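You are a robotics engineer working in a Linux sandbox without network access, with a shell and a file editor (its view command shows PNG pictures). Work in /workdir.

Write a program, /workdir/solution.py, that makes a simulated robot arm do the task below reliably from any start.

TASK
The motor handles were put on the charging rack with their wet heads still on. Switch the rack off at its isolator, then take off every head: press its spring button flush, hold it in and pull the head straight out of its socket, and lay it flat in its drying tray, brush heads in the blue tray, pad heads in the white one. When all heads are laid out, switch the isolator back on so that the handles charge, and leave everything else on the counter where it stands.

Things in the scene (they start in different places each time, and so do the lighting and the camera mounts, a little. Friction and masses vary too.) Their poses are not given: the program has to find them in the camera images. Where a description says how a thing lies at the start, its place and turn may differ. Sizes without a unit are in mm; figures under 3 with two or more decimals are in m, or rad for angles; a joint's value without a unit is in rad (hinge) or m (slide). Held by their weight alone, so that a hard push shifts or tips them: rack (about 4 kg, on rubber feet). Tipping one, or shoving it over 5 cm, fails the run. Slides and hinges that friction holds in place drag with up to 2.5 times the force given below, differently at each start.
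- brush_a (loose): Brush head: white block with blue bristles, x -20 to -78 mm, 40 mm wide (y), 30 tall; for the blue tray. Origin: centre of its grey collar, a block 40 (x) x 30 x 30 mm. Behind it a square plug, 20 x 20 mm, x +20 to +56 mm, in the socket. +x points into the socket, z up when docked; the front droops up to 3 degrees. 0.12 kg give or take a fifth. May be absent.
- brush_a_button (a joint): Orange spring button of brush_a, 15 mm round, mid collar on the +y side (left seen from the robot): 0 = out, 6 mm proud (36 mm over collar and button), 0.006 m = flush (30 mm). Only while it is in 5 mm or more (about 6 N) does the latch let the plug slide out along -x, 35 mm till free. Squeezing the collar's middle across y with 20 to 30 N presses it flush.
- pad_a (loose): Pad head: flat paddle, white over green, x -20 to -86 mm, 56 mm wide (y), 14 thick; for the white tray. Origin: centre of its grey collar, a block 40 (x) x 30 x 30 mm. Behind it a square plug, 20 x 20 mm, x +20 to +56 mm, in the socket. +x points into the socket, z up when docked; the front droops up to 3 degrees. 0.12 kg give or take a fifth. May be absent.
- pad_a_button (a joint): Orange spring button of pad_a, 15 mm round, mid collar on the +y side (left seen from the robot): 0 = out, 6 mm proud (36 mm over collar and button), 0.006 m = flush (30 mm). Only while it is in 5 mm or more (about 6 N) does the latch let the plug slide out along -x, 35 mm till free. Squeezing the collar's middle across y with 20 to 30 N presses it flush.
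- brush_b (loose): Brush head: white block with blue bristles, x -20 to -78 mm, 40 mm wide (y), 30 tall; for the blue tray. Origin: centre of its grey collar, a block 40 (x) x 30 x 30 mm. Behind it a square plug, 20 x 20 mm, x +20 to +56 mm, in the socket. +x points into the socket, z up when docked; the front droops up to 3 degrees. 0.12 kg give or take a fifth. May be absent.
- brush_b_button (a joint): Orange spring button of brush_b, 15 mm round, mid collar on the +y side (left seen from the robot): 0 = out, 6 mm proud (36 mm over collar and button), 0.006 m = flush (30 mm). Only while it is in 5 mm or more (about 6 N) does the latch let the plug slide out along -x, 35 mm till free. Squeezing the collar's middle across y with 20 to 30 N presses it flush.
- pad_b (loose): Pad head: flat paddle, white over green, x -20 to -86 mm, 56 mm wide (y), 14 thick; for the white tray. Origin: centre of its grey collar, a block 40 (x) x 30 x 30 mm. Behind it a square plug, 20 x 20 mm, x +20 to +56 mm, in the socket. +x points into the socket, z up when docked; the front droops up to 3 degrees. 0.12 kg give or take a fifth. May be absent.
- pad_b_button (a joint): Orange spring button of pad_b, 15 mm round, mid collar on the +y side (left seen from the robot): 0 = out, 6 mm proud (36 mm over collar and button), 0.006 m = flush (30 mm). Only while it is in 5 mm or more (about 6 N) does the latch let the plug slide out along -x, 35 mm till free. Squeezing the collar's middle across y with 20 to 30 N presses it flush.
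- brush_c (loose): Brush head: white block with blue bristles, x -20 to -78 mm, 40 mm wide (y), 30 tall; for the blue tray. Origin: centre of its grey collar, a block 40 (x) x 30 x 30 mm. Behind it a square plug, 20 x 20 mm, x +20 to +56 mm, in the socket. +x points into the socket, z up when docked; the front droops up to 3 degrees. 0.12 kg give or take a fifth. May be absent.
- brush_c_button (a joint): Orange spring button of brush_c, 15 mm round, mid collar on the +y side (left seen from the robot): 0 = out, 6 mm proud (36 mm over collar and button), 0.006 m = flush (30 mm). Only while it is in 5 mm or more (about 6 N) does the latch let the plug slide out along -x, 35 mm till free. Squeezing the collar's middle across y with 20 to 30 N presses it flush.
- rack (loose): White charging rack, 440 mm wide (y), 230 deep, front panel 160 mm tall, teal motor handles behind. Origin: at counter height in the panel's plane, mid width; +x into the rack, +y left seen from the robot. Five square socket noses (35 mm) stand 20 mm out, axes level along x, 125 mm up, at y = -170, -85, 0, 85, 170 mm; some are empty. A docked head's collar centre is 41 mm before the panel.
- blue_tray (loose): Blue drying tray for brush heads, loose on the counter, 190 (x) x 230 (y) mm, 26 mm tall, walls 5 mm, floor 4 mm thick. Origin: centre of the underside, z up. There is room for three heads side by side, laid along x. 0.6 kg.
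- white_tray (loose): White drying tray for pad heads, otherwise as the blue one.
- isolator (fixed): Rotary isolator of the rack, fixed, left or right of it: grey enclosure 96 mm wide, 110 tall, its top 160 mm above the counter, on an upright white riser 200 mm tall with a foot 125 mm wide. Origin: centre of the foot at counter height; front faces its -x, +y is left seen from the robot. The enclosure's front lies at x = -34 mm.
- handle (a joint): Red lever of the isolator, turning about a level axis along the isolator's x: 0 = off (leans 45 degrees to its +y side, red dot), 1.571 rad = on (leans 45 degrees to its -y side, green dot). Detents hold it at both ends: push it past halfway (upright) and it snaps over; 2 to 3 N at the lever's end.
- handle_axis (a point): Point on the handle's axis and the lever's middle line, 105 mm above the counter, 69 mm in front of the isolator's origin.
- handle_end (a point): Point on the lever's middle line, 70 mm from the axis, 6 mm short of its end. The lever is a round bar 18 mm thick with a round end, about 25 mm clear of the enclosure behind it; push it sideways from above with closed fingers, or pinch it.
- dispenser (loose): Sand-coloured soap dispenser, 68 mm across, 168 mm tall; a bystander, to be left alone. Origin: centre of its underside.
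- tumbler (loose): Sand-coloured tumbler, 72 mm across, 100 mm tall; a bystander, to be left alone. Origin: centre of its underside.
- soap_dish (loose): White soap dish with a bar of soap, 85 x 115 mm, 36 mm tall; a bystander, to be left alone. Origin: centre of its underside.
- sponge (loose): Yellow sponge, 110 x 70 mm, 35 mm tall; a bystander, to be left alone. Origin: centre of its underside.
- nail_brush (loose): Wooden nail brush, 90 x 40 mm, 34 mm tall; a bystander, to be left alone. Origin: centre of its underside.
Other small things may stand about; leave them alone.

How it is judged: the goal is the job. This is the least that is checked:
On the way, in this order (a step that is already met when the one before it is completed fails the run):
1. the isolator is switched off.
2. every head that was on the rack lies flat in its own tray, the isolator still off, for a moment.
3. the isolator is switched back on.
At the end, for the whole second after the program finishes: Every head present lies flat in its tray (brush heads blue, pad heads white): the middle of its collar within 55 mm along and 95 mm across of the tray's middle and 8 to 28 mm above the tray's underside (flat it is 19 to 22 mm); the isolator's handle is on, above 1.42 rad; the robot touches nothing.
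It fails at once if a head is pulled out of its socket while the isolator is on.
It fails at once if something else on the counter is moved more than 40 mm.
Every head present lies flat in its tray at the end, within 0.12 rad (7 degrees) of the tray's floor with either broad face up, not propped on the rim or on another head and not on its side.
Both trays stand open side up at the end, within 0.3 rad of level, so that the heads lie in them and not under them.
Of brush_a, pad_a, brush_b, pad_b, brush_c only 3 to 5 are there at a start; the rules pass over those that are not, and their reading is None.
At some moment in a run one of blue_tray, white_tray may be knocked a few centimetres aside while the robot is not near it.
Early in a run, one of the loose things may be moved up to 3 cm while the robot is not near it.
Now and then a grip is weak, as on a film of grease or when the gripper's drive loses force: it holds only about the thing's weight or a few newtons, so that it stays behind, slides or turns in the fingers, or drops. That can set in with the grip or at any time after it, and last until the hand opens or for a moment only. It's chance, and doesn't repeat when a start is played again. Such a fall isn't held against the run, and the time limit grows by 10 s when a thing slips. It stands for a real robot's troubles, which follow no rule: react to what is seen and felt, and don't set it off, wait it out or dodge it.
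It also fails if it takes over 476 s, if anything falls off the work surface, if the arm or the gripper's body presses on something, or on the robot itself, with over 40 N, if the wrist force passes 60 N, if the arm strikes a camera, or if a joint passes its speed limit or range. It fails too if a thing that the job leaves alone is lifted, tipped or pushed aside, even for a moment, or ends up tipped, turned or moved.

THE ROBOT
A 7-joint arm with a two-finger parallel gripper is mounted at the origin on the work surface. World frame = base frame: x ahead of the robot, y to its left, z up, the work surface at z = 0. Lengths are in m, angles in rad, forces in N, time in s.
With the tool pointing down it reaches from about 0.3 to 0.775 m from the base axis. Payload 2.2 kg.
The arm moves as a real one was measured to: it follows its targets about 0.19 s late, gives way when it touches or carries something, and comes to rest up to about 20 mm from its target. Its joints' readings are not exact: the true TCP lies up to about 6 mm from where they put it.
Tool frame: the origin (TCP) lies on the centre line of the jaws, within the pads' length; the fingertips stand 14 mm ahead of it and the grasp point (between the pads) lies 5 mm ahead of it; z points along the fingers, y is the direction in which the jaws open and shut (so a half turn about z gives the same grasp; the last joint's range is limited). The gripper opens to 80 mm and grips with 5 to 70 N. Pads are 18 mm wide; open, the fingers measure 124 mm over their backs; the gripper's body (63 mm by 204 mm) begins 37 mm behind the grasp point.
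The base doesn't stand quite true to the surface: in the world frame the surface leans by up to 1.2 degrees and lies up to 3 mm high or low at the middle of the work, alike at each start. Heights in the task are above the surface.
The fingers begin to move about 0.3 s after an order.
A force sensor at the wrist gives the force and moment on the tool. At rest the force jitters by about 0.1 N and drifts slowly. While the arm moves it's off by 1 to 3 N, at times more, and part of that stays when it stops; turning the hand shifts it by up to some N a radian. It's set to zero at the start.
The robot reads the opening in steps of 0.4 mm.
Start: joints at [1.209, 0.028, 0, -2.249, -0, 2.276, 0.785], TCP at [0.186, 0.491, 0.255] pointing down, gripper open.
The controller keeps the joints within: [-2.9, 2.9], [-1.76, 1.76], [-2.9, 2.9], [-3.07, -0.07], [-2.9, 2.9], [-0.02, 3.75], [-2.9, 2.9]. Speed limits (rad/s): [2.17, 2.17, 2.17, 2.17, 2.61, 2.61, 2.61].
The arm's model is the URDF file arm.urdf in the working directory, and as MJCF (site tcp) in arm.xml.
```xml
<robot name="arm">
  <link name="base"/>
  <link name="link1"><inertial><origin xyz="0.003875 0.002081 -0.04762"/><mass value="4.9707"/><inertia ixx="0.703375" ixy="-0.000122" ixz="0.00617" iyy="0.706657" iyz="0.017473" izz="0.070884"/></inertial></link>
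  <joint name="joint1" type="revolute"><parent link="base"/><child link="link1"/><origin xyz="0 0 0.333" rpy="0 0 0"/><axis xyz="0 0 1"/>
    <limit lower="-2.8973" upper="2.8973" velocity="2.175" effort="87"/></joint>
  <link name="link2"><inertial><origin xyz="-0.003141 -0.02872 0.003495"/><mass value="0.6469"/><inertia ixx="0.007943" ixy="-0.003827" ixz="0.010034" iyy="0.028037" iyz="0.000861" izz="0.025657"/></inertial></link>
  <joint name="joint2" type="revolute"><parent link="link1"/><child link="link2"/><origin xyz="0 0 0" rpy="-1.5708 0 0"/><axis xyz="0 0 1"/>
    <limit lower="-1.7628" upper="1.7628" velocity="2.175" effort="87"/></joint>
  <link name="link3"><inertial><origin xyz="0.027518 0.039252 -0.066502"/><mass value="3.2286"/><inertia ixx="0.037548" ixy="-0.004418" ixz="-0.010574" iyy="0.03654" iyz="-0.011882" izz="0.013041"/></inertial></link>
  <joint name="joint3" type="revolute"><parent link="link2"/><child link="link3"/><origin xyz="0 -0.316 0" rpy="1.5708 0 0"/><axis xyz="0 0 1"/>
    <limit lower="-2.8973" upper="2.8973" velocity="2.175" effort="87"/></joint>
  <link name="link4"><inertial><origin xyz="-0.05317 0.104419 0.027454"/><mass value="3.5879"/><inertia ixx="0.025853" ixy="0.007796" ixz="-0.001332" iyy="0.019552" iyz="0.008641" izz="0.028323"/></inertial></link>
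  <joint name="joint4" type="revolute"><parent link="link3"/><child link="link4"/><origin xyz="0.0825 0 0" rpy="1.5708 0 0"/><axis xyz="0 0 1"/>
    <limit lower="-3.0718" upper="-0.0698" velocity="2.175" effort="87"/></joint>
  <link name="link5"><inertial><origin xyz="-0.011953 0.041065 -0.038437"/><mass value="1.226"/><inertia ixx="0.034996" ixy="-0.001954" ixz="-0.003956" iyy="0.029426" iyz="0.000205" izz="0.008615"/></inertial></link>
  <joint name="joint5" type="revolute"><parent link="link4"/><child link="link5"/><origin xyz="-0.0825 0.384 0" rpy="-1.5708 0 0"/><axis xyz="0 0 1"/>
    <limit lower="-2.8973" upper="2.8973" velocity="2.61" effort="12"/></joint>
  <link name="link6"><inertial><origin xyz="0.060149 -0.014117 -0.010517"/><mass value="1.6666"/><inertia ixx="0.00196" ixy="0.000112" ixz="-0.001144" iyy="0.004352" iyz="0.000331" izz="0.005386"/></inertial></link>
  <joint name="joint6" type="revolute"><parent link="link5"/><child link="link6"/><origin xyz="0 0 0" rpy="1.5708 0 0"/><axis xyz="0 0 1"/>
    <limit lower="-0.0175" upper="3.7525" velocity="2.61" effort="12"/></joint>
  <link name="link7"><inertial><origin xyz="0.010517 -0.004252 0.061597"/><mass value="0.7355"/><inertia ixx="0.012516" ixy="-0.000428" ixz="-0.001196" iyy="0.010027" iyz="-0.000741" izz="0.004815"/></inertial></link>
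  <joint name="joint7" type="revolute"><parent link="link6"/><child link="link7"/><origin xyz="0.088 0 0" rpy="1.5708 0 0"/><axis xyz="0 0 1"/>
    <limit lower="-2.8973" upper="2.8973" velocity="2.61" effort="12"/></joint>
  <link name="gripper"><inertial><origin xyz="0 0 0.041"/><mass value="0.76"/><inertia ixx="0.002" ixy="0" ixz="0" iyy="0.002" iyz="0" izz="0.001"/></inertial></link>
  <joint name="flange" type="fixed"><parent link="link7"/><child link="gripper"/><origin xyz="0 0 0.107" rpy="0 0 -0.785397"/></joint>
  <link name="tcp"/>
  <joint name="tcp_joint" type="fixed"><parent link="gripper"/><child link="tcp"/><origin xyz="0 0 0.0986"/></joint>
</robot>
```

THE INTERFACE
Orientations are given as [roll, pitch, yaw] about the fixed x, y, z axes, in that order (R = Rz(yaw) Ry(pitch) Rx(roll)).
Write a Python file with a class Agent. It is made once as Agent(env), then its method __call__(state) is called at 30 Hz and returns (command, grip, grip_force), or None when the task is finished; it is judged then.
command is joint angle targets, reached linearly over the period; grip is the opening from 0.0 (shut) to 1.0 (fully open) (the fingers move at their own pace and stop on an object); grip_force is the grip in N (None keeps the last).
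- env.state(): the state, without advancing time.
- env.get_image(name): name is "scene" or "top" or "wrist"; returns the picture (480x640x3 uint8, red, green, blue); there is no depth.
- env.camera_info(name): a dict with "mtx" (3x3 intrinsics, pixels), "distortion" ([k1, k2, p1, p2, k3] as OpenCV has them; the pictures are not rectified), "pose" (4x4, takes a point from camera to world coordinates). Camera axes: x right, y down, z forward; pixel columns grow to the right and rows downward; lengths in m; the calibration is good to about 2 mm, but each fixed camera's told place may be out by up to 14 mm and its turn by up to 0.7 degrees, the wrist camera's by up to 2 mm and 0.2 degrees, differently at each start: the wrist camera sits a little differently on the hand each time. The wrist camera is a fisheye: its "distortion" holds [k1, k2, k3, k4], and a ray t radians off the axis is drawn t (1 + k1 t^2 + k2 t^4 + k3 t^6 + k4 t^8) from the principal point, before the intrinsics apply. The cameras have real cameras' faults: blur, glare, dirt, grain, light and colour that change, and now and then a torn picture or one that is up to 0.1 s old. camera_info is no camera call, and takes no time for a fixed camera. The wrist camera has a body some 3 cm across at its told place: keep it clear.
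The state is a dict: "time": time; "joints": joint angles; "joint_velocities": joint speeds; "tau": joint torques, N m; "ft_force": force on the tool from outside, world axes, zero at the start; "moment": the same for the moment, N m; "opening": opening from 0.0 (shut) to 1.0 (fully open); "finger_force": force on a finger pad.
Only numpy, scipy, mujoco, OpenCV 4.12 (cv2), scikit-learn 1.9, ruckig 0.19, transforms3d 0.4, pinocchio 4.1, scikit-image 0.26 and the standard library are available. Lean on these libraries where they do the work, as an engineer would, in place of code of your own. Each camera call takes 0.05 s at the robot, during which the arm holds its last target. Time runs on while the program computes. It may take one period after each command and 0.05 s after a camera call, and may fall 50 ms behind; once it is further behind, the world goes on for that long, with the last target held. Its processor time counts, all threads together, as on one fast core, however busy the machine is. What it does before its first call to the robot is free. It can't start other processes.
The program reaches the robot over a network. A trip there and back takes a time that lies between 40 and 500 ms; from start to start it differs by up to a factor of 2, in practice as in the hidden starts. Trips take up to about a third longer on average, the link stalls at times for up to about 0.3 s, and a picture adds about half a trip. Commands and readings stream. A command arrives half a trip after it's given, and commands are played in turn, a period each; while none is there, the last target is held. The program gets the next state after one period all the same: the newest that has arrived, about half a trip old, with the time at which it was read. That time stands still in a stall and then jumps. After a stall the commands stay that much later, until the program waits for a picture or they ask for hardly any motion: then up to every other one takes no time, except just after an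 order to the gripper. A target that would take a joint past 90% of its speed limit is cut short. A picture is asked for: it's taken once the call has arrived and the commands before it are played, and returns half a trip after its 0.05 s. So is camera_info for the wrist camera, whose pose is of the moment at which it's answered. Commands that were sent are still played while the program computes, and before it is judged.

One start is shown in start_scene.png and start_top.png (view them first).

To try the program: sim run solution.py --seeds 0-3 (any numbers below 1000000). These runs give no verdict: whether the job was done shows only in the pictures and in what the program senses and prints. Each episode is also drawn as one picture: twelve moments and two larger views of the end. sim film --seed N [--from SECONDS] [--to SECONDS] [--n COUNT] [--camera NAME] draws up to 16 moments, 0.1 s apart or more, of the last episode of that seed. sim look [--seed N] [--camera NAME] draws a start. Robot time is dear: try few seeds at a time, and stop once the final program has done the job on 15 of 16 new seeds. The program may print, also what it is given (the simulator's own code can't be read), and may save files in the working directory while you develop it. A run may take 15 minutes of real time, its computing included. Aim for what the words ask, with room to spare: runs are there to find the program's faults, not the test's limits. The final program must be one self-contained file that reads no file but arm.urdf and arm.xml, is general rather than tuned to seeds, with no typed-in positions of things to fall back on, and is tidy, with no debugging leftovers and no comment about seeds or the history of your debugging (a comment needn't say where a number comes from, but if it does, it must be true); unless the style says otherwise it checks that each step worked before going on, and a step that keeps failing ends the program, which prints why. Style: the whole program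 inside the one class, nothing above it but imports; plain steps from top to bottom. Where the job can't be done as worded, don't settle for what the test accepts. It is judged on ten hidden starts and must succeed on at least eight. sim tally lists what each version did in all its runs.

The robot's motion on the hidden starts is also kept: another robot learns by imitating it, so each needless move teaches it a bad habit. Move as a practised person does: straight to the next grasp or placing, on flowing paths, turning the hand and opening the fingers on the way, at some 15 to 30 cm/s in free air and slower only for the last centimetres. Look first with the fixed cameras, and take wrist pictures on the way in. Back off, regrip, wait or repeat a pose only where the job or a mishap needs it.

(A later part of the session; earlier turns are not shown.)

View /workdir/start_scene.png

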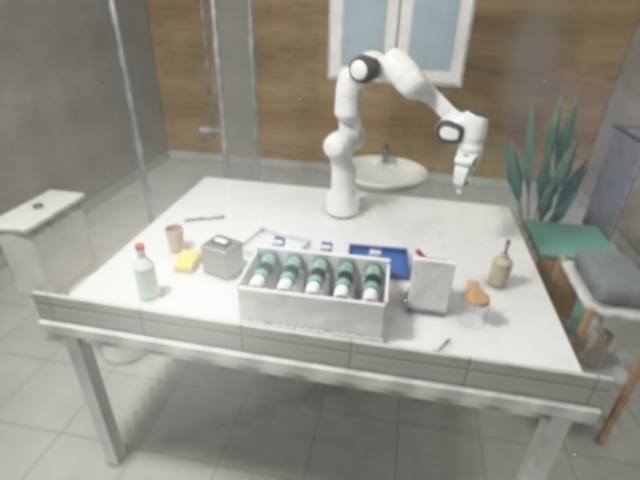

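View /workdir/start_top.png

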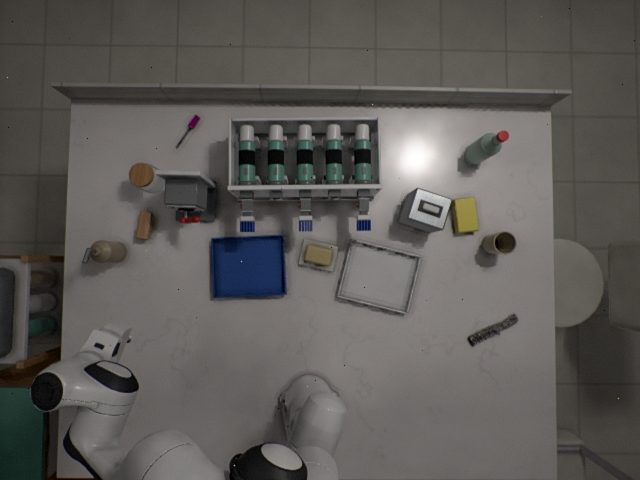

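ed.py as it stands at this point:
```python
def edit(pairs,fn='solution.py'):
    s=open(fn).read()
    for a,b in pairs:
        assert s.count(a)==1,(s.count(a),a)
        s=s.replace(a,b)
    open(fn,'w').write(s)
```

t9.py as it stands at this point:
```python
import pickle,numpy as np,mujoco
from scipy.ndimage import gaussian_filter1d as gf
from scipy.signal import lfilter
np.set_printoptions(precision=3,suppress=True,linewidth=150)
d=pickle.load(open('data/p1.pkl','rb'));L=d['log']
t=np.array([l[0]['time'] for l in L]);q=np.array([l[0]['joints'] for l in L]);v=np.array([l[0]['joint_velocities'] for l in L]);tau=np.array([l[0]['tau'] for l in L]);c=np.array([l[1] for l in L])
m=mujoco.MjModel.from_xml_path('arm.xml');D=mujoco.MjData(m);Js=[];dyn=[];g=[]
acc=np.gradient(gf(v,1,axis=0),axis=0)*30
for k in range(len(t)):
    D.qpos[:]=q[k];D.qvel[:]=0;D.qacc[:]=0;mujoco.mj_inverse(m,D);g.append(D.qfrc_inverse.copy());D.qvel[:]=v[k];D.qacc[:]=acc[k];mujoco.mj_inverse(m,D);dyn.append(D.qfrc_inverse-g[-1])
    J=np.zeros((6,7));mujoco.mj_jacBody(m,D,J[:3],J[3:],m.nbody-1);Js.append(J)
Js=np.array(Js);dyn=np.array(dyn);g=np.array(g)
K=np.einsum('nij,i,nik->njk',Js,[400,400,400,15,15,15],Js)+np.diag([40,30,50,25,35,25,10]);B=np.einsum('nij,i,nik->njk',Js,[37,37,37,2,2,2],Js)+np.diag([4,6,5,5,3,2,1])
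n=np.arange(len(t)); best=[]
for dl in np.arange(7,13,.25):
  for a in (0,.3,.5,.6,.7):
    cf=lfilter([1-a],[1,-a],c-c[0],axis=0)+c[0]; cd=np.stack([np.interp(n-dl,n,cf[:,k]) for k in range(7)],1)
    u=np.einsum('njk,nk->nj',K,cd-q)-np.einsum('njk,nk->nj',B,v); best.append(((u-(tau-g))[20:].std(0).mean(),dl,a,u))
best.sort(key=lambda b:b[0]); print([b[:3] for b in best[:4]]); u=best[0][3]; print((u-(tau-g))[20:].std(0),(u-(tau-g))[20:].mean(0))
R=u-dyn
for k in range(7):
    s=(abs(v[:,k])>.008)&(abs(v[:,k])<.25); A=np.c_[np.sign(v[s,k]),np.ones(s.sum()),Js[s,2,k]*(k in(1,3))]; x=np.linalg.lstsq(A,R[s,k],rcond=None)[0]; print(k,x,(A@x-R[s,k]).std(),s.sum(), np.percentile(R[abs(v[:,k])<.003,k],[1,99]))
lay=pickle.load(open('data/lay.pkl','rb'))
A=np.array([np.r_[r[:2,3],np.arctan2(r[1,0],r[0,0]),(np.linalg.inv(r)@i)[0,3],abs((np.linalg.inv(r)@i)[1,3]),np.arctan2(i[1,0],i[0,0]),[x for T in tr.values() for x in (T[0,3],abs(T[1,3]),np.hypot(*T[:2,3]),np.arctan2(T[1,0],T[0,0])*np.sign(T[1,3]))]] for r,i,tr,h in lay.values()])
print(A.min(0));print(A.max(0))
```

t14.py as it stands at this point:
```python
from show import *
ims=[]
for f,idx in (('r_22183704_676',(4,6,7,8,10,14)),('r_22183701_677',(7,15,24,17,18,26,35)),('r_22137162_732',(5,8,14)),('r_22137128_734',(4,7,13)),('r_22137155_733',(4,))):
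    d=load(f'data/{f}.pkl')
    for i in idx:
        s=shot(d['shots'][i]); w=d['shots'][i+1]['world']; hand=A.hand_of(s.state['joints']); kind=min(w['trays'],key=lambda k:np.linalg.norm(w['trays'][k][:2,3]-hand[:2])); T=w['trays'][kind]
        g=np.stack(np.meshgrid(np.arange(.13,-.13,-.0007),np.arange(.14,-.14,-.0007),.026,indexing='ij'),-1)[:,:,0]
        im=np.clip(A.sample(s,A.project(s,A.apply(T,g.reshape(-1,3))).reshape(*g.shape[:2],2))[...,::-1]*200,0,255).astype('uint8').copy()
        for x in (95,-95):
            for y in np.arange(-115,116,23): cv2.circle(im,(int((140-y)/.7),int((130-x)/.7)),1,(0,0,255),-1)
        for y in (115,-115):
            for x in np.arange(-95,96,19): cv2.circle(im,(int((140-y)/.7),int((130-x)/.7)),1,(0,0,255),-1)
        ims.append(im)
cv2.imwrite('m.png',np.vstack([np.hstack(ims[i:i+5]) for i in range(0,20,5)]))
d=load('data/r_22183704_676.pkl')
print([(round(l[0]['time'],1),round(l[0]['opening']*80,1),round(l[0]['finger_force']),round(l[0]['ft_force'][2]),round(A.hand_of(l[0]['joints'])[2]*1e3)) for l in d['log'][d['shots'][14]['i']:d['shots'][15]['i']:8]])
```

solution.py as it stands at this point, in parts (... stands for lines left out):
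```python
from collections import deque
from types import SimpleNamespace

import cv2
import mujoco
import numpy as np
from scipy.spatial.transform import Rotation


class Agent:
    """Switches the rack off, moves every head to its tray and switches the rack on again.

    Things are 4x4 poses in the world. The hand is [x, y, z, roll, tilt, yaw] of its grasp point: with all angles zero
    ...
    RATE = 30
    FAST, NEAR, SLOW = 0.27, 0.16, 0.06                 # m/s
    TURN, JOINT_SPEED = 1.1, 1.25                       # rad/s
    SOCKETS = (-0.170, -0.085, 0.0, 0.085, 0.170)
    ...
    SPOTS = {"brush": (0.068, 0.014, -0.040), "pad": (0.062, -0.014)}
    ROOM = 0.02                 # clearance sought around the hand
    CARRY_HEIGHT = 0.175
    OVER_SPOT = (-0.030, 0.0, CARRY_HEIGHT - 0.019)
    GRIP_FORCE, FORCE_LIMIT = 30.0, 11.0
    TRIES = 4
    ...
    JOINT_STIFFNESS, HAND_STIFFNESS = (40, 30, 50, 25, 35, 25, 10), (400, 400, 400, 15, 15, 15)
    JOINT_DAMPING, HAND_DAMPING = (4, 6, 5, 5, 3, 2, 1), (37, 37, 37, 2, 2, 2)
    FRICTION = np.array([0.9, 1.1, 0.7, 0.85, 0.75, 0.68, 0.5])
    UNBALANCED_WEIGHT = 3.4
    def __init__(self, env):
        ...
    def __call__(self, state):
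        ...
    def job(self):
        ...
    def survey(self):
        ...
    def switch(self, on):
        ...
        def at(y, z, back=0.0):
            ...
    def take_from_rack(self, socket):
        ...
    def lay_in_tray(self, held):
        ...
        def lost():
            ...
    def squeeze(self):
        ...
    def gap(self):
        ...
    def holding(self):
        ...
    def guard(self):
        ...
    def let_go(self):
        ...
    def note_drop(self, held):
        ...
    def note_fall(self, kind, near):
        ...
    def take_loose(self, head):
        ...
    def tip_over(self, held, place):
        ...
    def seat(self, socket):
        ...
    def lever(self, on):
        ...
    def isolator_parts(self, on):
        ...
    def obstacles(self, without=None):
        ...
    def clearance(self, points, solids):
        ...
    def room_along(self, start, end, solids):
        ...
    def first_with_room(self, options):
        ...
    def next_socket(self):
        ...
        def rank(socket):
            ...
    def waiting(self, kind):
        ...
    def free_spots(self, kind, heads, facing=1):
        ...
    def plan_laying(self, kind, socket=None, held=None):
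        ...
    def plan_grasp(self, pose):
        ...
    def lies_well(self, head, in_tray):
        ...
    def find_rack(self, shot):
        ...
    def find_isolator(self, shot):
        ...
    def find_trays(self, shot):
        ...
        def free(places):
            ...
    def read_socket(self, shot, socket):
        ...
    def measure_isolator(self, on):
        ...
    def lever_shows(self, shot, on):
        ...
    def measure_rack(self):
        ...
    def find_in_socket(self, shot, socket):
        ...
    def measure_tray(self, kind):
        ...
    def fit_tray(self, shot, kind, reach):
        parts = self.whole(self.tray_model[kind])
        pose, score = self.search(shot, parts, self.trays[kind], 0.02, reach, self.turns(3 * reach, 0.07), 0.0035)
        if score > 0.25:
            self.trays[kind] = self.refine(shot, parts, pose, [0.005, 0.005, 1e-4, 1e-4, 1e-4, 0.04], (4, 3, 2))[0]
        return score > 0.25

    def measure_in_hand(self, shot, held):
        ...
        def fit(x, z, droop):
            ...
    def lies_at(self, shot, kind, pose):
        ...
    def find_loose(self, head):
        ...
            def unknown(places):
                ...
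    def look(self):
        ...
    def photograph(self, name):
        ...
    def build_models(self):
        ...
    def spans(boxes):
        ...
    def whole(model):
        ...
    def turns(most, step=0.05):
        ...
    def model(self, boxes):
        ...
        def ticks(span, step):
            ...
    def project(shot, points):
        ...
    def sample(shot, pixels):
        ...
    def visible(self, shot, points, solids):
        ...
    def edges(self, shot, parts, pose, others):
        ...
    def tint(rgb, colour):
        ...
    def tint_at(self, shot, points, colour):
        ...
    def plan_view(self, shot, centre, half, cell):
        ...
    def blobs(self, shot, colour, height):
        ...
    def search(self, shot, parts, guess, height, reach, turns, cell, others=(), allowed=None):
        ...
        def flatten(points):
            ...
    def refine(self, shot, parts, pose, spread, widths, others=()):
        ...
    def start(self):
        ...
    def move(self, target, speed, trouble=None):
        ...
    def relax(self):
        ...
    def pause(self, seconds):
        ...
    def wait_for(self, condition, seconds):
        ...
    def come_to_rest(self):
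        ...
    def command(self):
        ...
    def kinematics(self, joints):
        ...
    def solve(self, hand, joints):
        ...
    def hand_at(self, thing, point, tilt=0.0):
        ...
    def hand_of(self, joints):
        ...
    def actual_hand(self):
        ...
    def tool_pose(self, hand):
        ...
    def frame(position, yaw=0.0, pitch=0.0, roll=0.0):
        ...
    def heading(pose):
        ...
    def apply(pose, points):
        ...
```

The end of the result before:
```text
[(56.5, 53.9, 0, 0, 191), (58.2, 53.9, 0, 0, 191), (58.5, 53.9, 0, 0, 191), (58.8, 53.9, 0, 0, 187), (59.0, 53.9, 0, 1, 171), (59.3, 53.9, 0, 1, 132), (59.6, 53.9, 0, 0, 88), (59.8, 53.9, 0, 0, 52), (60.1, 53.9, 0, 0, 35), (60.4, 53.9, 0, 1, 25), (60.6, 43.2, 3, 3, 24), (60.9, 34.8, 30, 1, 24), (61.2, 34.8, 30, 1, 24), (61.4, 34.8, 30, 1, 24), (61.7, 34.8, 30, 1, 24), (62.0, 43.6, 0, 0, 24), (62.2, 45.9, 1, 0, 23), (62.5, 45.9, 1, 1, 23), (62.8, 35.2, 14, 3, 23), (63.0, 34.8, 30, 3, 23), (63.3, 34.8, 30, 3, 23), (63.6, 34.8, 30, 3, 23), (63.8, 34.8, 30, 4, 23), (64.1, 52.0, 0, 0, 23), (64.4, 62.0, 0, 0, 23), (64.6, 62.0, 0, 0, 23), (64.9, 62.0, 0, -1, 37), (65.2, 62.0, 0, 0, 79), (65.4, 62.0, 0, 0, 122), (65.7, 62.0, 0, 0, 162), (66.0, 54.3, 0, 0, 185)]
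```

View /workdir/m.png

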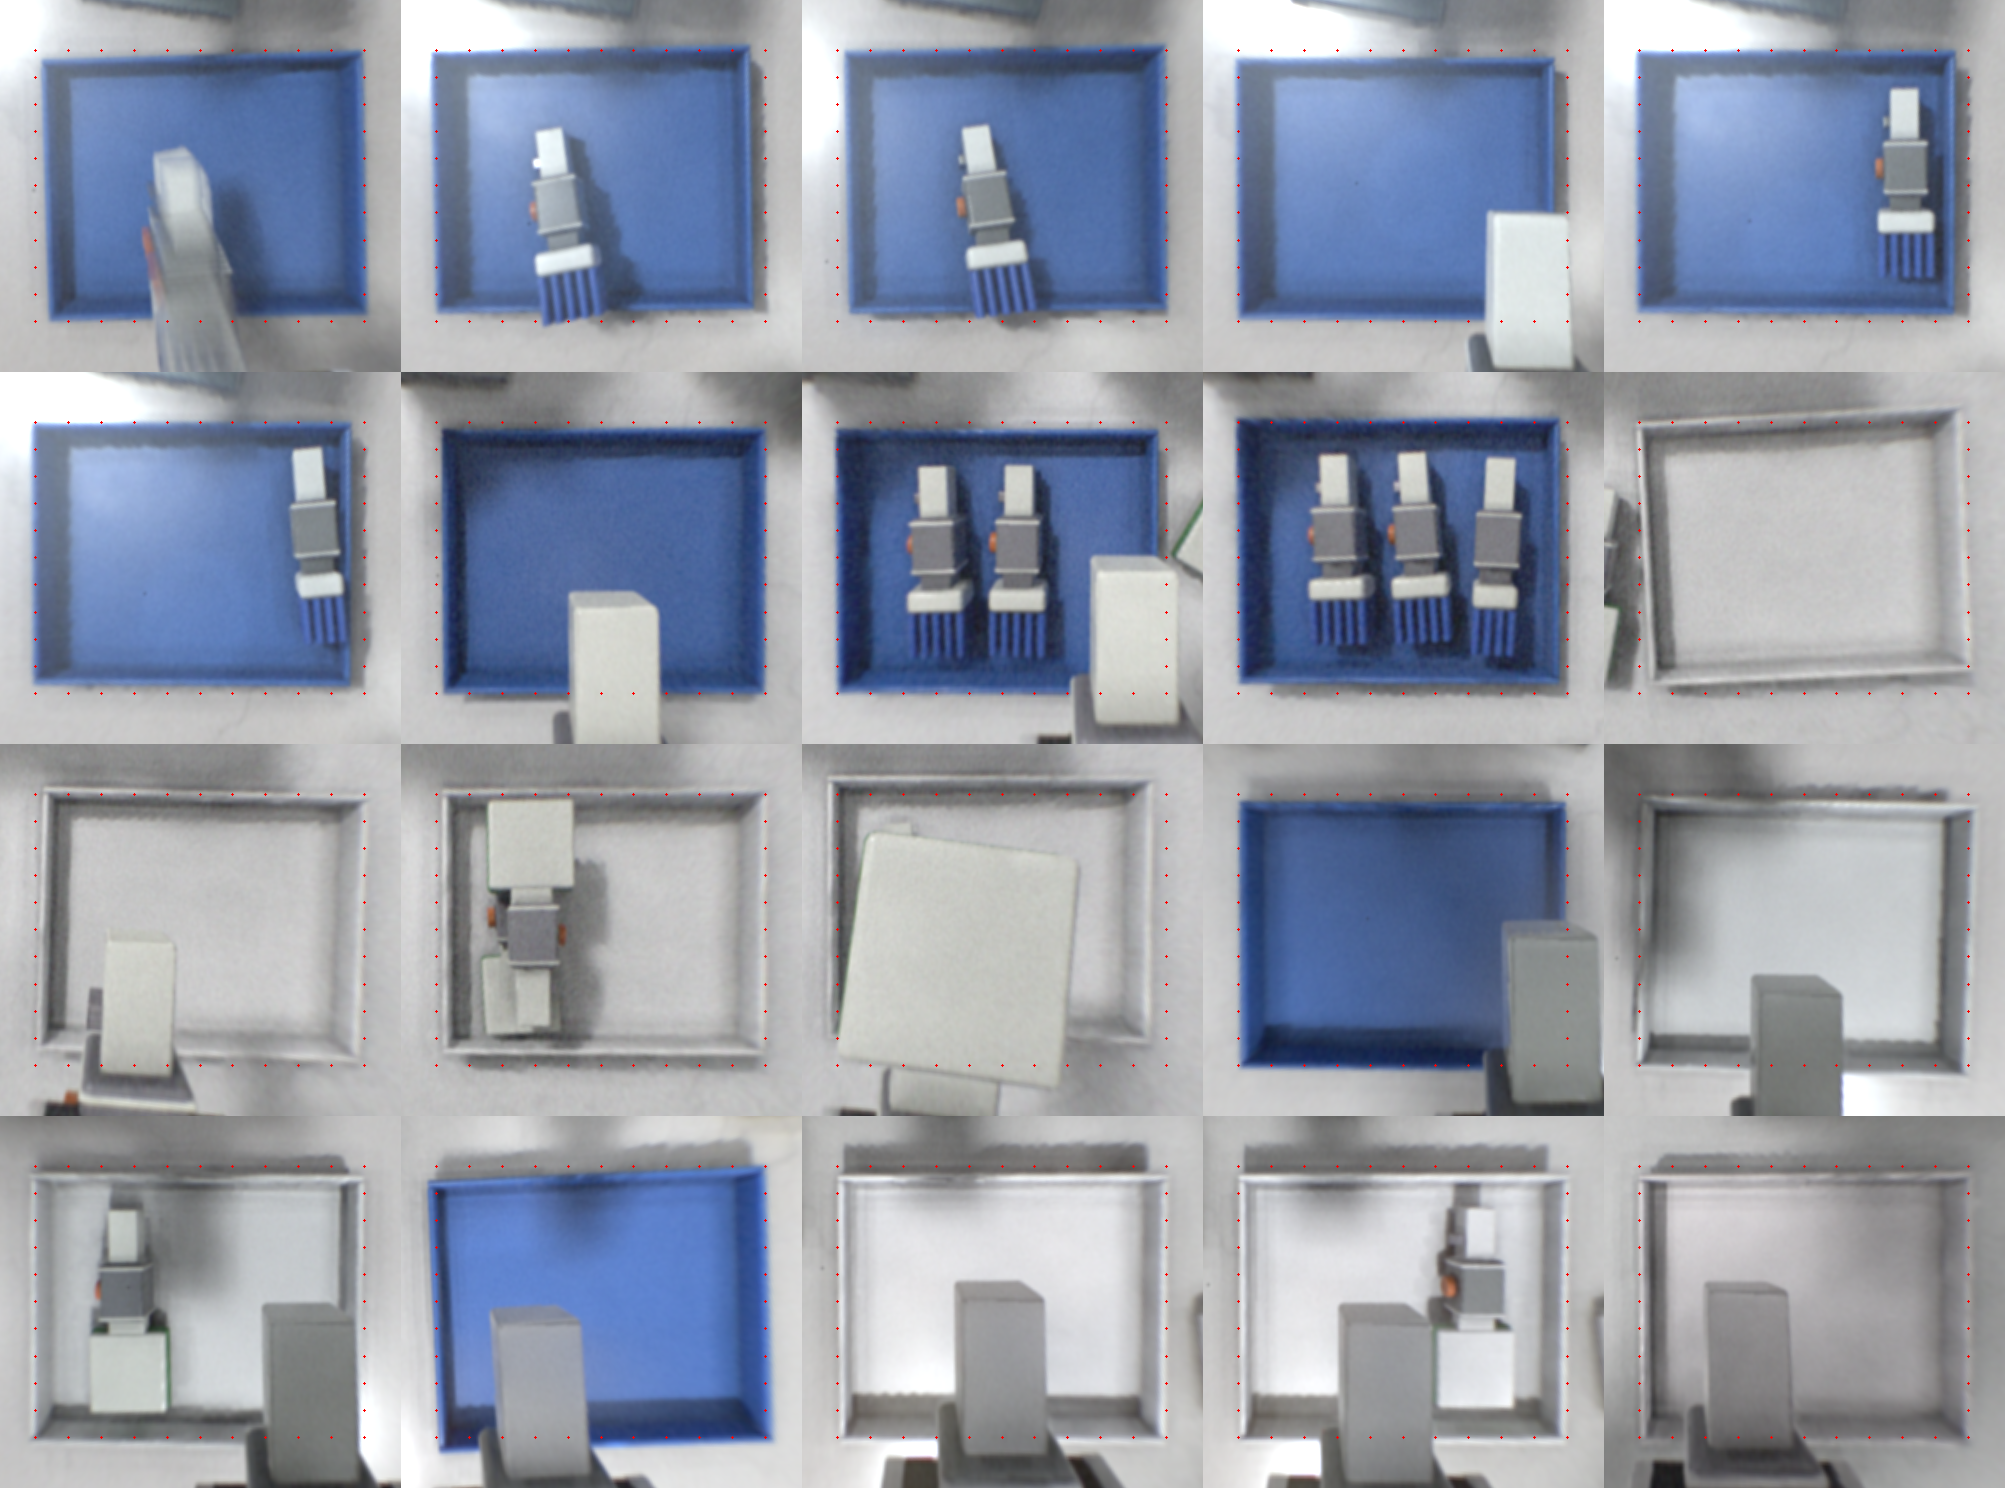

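```bash
cd /workdir; python - <<'E'
from ed import edit
edit([('''            self.trays[kind] = self.refine(shot, parts, pose, [0.005, 0.005, 1e-4, 1e-4, 1e-4, 0.04], (4, 3, 2))[0]
        return score > 0.25
''','''            self.trays[kind] = max((self.fit_rim(shot, kind, pose @ self.frame([0, 0, 0], turn)) for turn in self.turns(0.09, 0.015)),
                                   key=lambda option: option[1])[0]
        return score > 0.25

    def fit_rim(self, shot, kind, pose):
        """Centre a tray between its opposite rims: where the blue ends, or on the white one's bright crest.
        Unlike plain edges these are not mistaken for the shadows beside them. Return the pose and its score."""
        shift, total, steps = np.zeros(3), 0.0, np.arange(-20, 21) / 1000
        for axis, half, length in ((0, 0.092, 0.10), (1, 0.112, 0.08)):
            score = 0
            for side in (-1, 1):
                strip = np.stack(np.meshgrid(side * half + steps, np.linspace(-length, length, 24), 0.026), -1)[:, :, 0]
                strip = self.apply(pose, strip[..., [axis, 1 - axis, 2]])
                rgb = self.sample(shot, self.project(shot, strip.reshape(-1, 3)).reshape(*strip.shape[:2], 2))
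                if kind == "brush":
                    blue = self.tint(rgb, "blue")
                    response = side * (blue[:, 2:-6] - blue[:, 6:-2])
                else:
                    shade = np.log(rgb.mean(2) + 0.05)
                    response = np.tanh((shade[:, 4:-4] - np.maximum(shade[:, :-8], shade[:, 8:])) / 0.05) + 1
                score = score + gaussian_filter1d(response.mean(0), 1.5)
            shift[axis], total = steps[4:-4][score.argmax()], total + score.max()
        return pose @ self.frame(shift), total
'''),('from scipy.spatial','from scipy.ndimage import gaussian_filter1d\nfrom scipy.spatial')])
edit([("T=w['trays'][kind]\n","A.trays=dict(w['trays']); t=time.time(); A.fit_tray(s,kind,.07); T=A.trays[kind]; print(T[:2,3]*1e3,np.degrees(A.heading(T)).round(1),round(time.time()-t,2))\n"),("ims=[]","ims=[];import time"),("(95,-95)","(92,-92)"),("(115,-115)","(112,-112)")],'t14.py')
E
sed -i '$d' t14.py; python t14.py
cat > tip.py <<'E'
import mujoco,numpy as np
from scipy.spatial.transform import Rotation as R
def trial(roll,z,sidesign,mu,muf,vy=0,com=-.015,rim=None,seed=0):
    xml=f'''<mujoco><option timestep="0.001" cone="elliptic" impratio="10"/><default><geom solref="0.005 1" friction="{mu} .005 .0001"/></default><worldbody><geom type="plane" size="1 1 .1"/>
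    {'' if rim is None else f'<geom type="box" size=".1 .0025 .011" pos="0 {rim} .011"/>'}
    <body name="hand"><joint name="y" type="slide" axis="0 1 0" damping="100"/><geom size=".001" mass="1" contype="0" conaffinity="0"/><body pos="0 0 {z}" euler="{np.degrees(roll)} 0 0">
    <body pos="0 .021 0"><joint name="a" type="slide" axis="0 1 0" damping="100"/><geom type="box" size=".009 .006 .02" pos="0 0 .011" mass=".1" friction="{muf} .005 .0001" priority="1" condim="4"/></body>
    <body pos="0 -.021 0"><joint name="b" type="slide" axis="0 -1 0" damping="100"/><geom type="box" size=".009 .006 .02" pos="0 0 .011" mass=".1" friction="{muf} .005 .0001" priority="1" condim="4"/></body></body></body>
    <body pos="0 0 {z}" euler="{np.degrees(roll)+90*sidesign} 0 0"><freejoint/><inertial pos="{com} 0 0" mass=".12" diaginertia="2.2e-5 1.5e-4 1.55e-4"/>
    <geom type="box" size=".02 .015 .015"/><geom type="box" size=".018 .01 .01" pos=".038 0 0"/><geom type="box" size=".024 .02 .015" pos="-.054 0 0"/><geom type="cylinder" size=".0075 .003" pos="0 .018 0" euler="90 0 0"/></body>
    </worldbody><actuator><position joint="a" kp="5000"/><position joint="b" kp="5000"/><position joint="y" kp="5000"/></actuator></mujoco>'''
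    m=mujoco.MjModel.from_xml_string(xml);d=mujoco.MjData(m)
    for i in range(1800):
        t=i/1e3; d.ctrl[:2]=min(-.003+max(0,t-.3)*.025,.02); d.ctrl[2]=vy*np.clip(t-.3,0,.4); mujoco.mj_step(m,d)
    return abs(d.xmat[-1][8])>.97, d.xpos[-1][1]
rng=np.random.default_rng(0)
for roll,z in ((.75,.077),(.6,.06),(.5,.05),(.9,.085),(1.0,.095),(1.1,.10),(1.2,.11),(1.3,.115),(0,.1),(.3,.1)):
    r=np.array([[trial(roll+rng.normal(0,.02),z+rng.normal(0,.003),s,rng.uniform(.4,1),rng.uniform(.8,1.5),com=rng.uniform(-.025,-.005)) for _ in range(14)] for s in(1,-1)]); print(roll,z,r[...,0].mean(1).round(2),'y',r[...,1].mean().round(3),r[...,1].std().round(3))
E
python tip.py
```

View /workdir/m.png

```text
[349.101 284.816] 12.4 0.13
[347.513 281.218] 12.1 0.13
[345.571 283.701] 12.2 0.13
[349.838 281.785] 12.1 0.13
[348.348 280.92 ] 12.4 0.13
[348.304 280.937] 12.3 0.13
[346.1   269.072] 5.3 0.13
[346.393 268.076] 5.6 0.13
[345.515 267.108] 5.4 0.13
[ 367.501 -265.909] 7.7 0.13
[ 367.619 -267.402] 7.5 0.13
[ 367.155 -267.183] 7.5 0.13
[ 368.215 -267.001] 7.8 0.13
[381.184 354.987] 13.3 0.15
[ 378.475 -250.922] -12.2 0.13
[ 376.877 -250.461] -12.2 0.13
[ 370.586 -394.818] -3.8 0.13
[474.971 184.024] -6.4 0.13
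[474.325 184.268] -6.3 0.13
[ 302.223 -357.943] -8.4 0.13
0.75 0.077 [0.07 0.14] y 0.011 0.01
0.6 0.06 [0. 0.] y 0.008 0.003
0.5 0.05 [0.   0.07] y 0.007 0.007
0.9 0.085 [0.5  0.29] y 0.01 0.02
1.0 0.095 [0.43 0.14] y 0.009 0.021
1.1 0.1 [0. 0.] y -0.017 0.018
1.2 0.11 [0.5  0.36] y -0.058 0.025
1.3 0.115 [0.71 0.5 ] y -0.049 0.025
0 0.1 [0. 0.] y -0.0 0.001
0.3 0.1 [0.29 0.07] y 0.009 0.013
```

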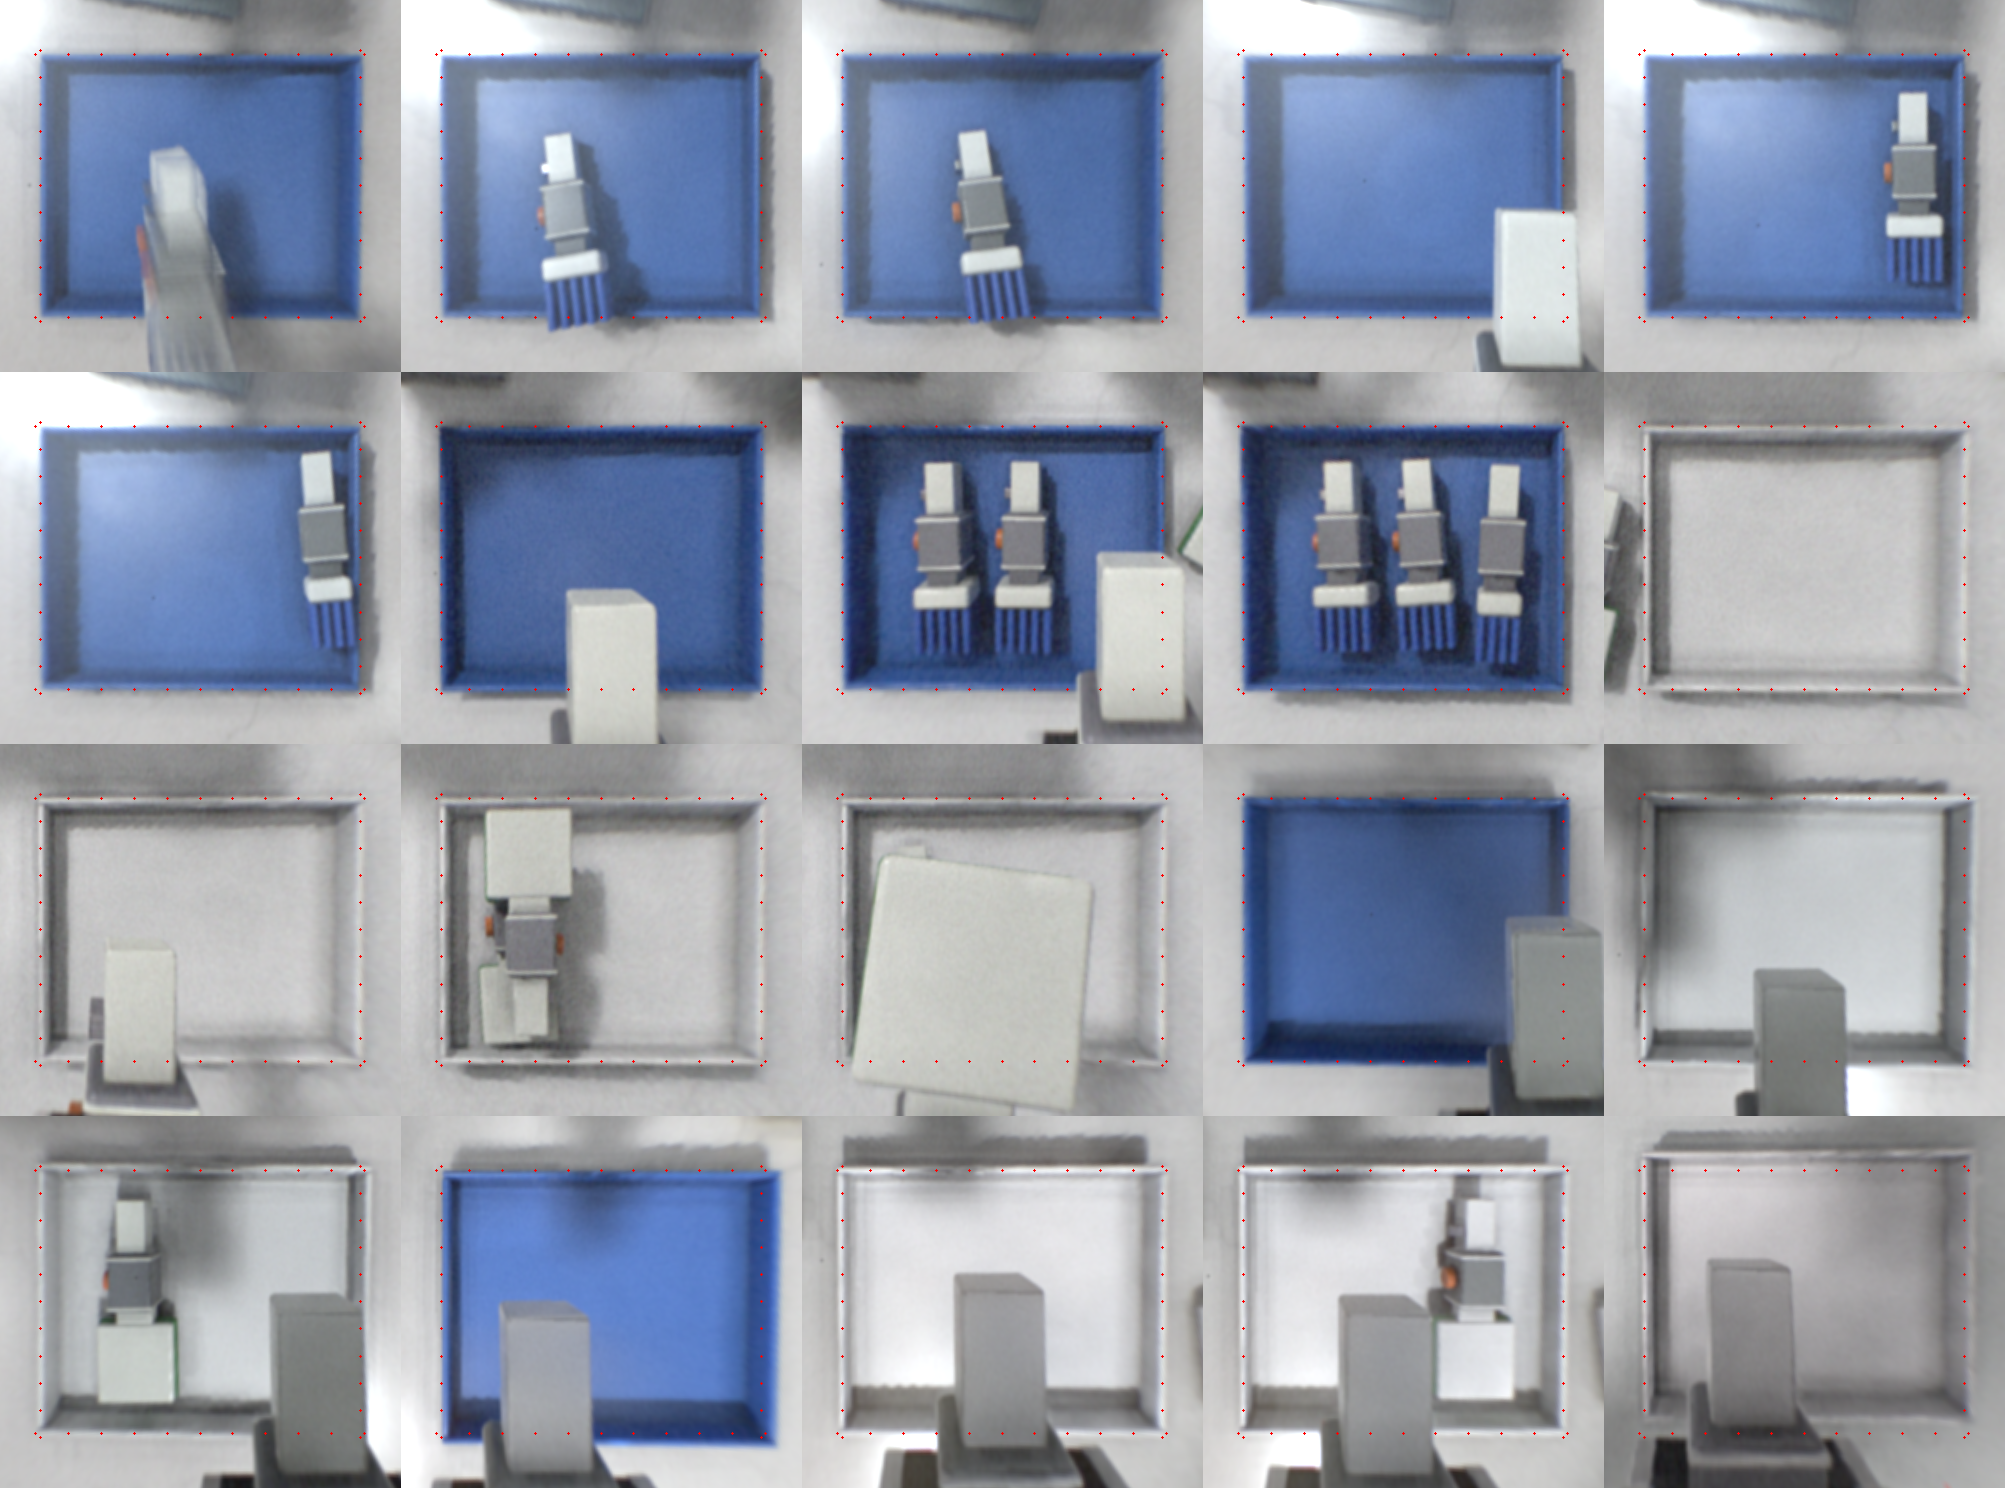

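```bash
cd /workdir; python - <<'E'
from ed import edit
edit([("response = np.tanh((shade[:, 4:-4] - np.maximum(shade[:, :-8], shade[:, 8:])) / 0.05) + 1","response = np.clip((shade[:, 4:-4] - np.maximum(shade[:, :-8], shade[:, 8:])) / 0.08, 0, 1)")])
E
python t14.py | tail -11
cat > tip2.py <<'E'
exec(open('tip.py').read().split('for roll,z in')[0])
def T(n=8,**k): 
    return np.array([[trial(k['roll']+rng.normal(0,.02),k['z']+rng.normal(0,.002),s,rng.uniform(.3,1),rng.uniform(.8,1.5),com=rng.uniform(-.025,-.005),vy=k.get('vy',0),rim=None if 'rim' not in k else k['rim']+rng.normal(0,.002)) for _ in range(n)] for s in(1,-1)])
for roll in (0,.25,.45):
  for rim in (.006,.010,.014,.018):
    z=.022+.024+roll*.01; r=T(roll=roll,z=z,rim=rim); print('rim',roll,rim,r[...,0].mean(1).round(2),(r[...,1].mean()-rim).round(3))
def push(side,mu,muf,com,mode,ey,ez):
    xml=f'''<mujoco><option timestep="0.001" cone="elliptic" impratio="10"/><default><geom solref="0.005 1" friction="{mu} .005 .0001"/></default><worldbody><geom type="plane" size="1 1 .1"/>
    <body gravcomp="1"><joint name="y" type="slide" axis="0 1 0" damping="80" frictionloss="2"/><joint name="z" type="slide" axis="0 0 1" damping="80" frictionloss="2"/><geom type="box" size=".009 {mode[0]} .02" pos="{mode[1]} 0 .02" mass="2" friction="{muf} .005 .0001" priority="1"/></body>
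    <body pos="0 0 .0212" euler="{90*side} 0 0"><freejoint/><inertial pos="{com} 0 0" mass=".12" diaginertia="2.2e-5 1.5e-4 1.55e-4"/>
    <geom type="box" size=".02 .015 .015"/><geom type="box" size=".018 .01 .01" pos=".038 0 0"/><geom type="box" size=".024 .02 .015" pos="-.054 0 0"/><geom type="cylinder" size=".0075 .003" pos="0 .018 0" euler="90 0 0"/></body>
    </worldbody><actuator><position joint="y" kp="700"/><position joint="z" kp="700"/></actuator></mujoco>'''
    m=mujoco.MjModel.from_xml_string(xml);d=mujoco.MjData(m); W=np.array(mode[2])/1e3+[ey,ez]; d.qpos[:2]=W[0]; tt=np.r_[0,np.cumsum(np.linalg.norm(np.diff(W,axis=0),axis=1))]/.06
    for i in range(int(tt[-1]*1e3)+700): d.ctrl[:]=[np.interp(i/1e3,tt,W[:,k]) for k in(0,1)]; mujoco.mj_step(m,d)
    return abs(d.xmat[-1][8])>.97,d.xpos[-1][1]
for name,mode in dict(side=(.012,-.04,[(-35,30),(-27,30),(-5,42),(15,42),(15,70)]),top=(.012,-.04,[(12,60),(12,33),(50,33),(50,70)]),top2=(.012,-.04,[(18,60),(18,33),(55,30),(55,70)]),top3=(.012,-.04,[(5,60),(5,34),(25,38),(45,36),(45,70)]),top4=(.012,-.04,[(0,60),(0,33),(40,36),(40,70)])).items():
  for mu in (.25,.5,.9):
    r=np.array([[push(s,mu,rng.uniform(.8,1.5),rng.uniform(-.025,-.005),mode,rng.normal(0,.002),rng.normal(0,.002)) for _ in range(8)] for s in (1,-1)]); print(name,mu,r[...,0].mean(1).round(2),r[...,1].mean().round(3))
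E
python tip2.py
```

```text
[ 367.501 -265.909] 7.7 0.16
[ 367.489 -266.411] 7.5 0.16
[ 367.155 -267.183] 7.5 0.16
[ 368.215 -267.001] 7.8 0.18
[381.184 354.987] 13.3 0.16
[ 378.507 -250.914] -13.0 0.17
[ 377.854 -250.672] -12.2 0.16
[ 370.586 -394.818] -3.8 0.16
[474.971 184.024] -6.4 0.16
[474.325 184.268] -6.3 0.16
[ 313.064 -359.625] -7.6 0.19
rim 0 0.006 [1.   0.75] -0.029
rim 0 0.01 [1. 1.] -0.032
rim 0 0.014 [0.88 0.75] -0.032
rim 0 0.018 [0.38 0.25] -0.025
rim 0.25 0.006 [0.   0.25] -0.012
rim 0.25 0.01 [0.5  0.38] -0.023
rim 0.25 0.014 [0.88 1.  ] -0.029
rim 0.25 0.018 [1.   0.88] -0.032
rim 0.45 0.006 [0.38 0.5 ] 0.005
rim 0.45 0.01 [0. 0.] -0.019
rim 0.45 0.014 [0.38 0.5 ] -0.023
rim 0.45 0.018 [0.5  0.38] -0.026
side 0.25 [0. 0.] 0.009
side 0.5 [0.12 0.38] 0.005
side 0.9 [1. 1.] 0.019
top 0.25 [0.   0.62] 0.02
top 0.5 [0. 1.] 0.012
top 0.9 [0. 1.] 0.006
top2 0.25 [0.75 1.  ] 0.027
top2 0.5 [0.   0.88] 0.01
top2 0.9 [0. 1.] 0.007
top3 0.25 [0. 0.] 0.008
top3 0.5 [0. 1.] 0.017
top3 0.9 [0.   0.62] 0.002
top4 0.25 [0. 0.] 0.023
top4 0.5 [0.   0.38] 0.014
top4 0.9 [0.   0.88] 0.008
```

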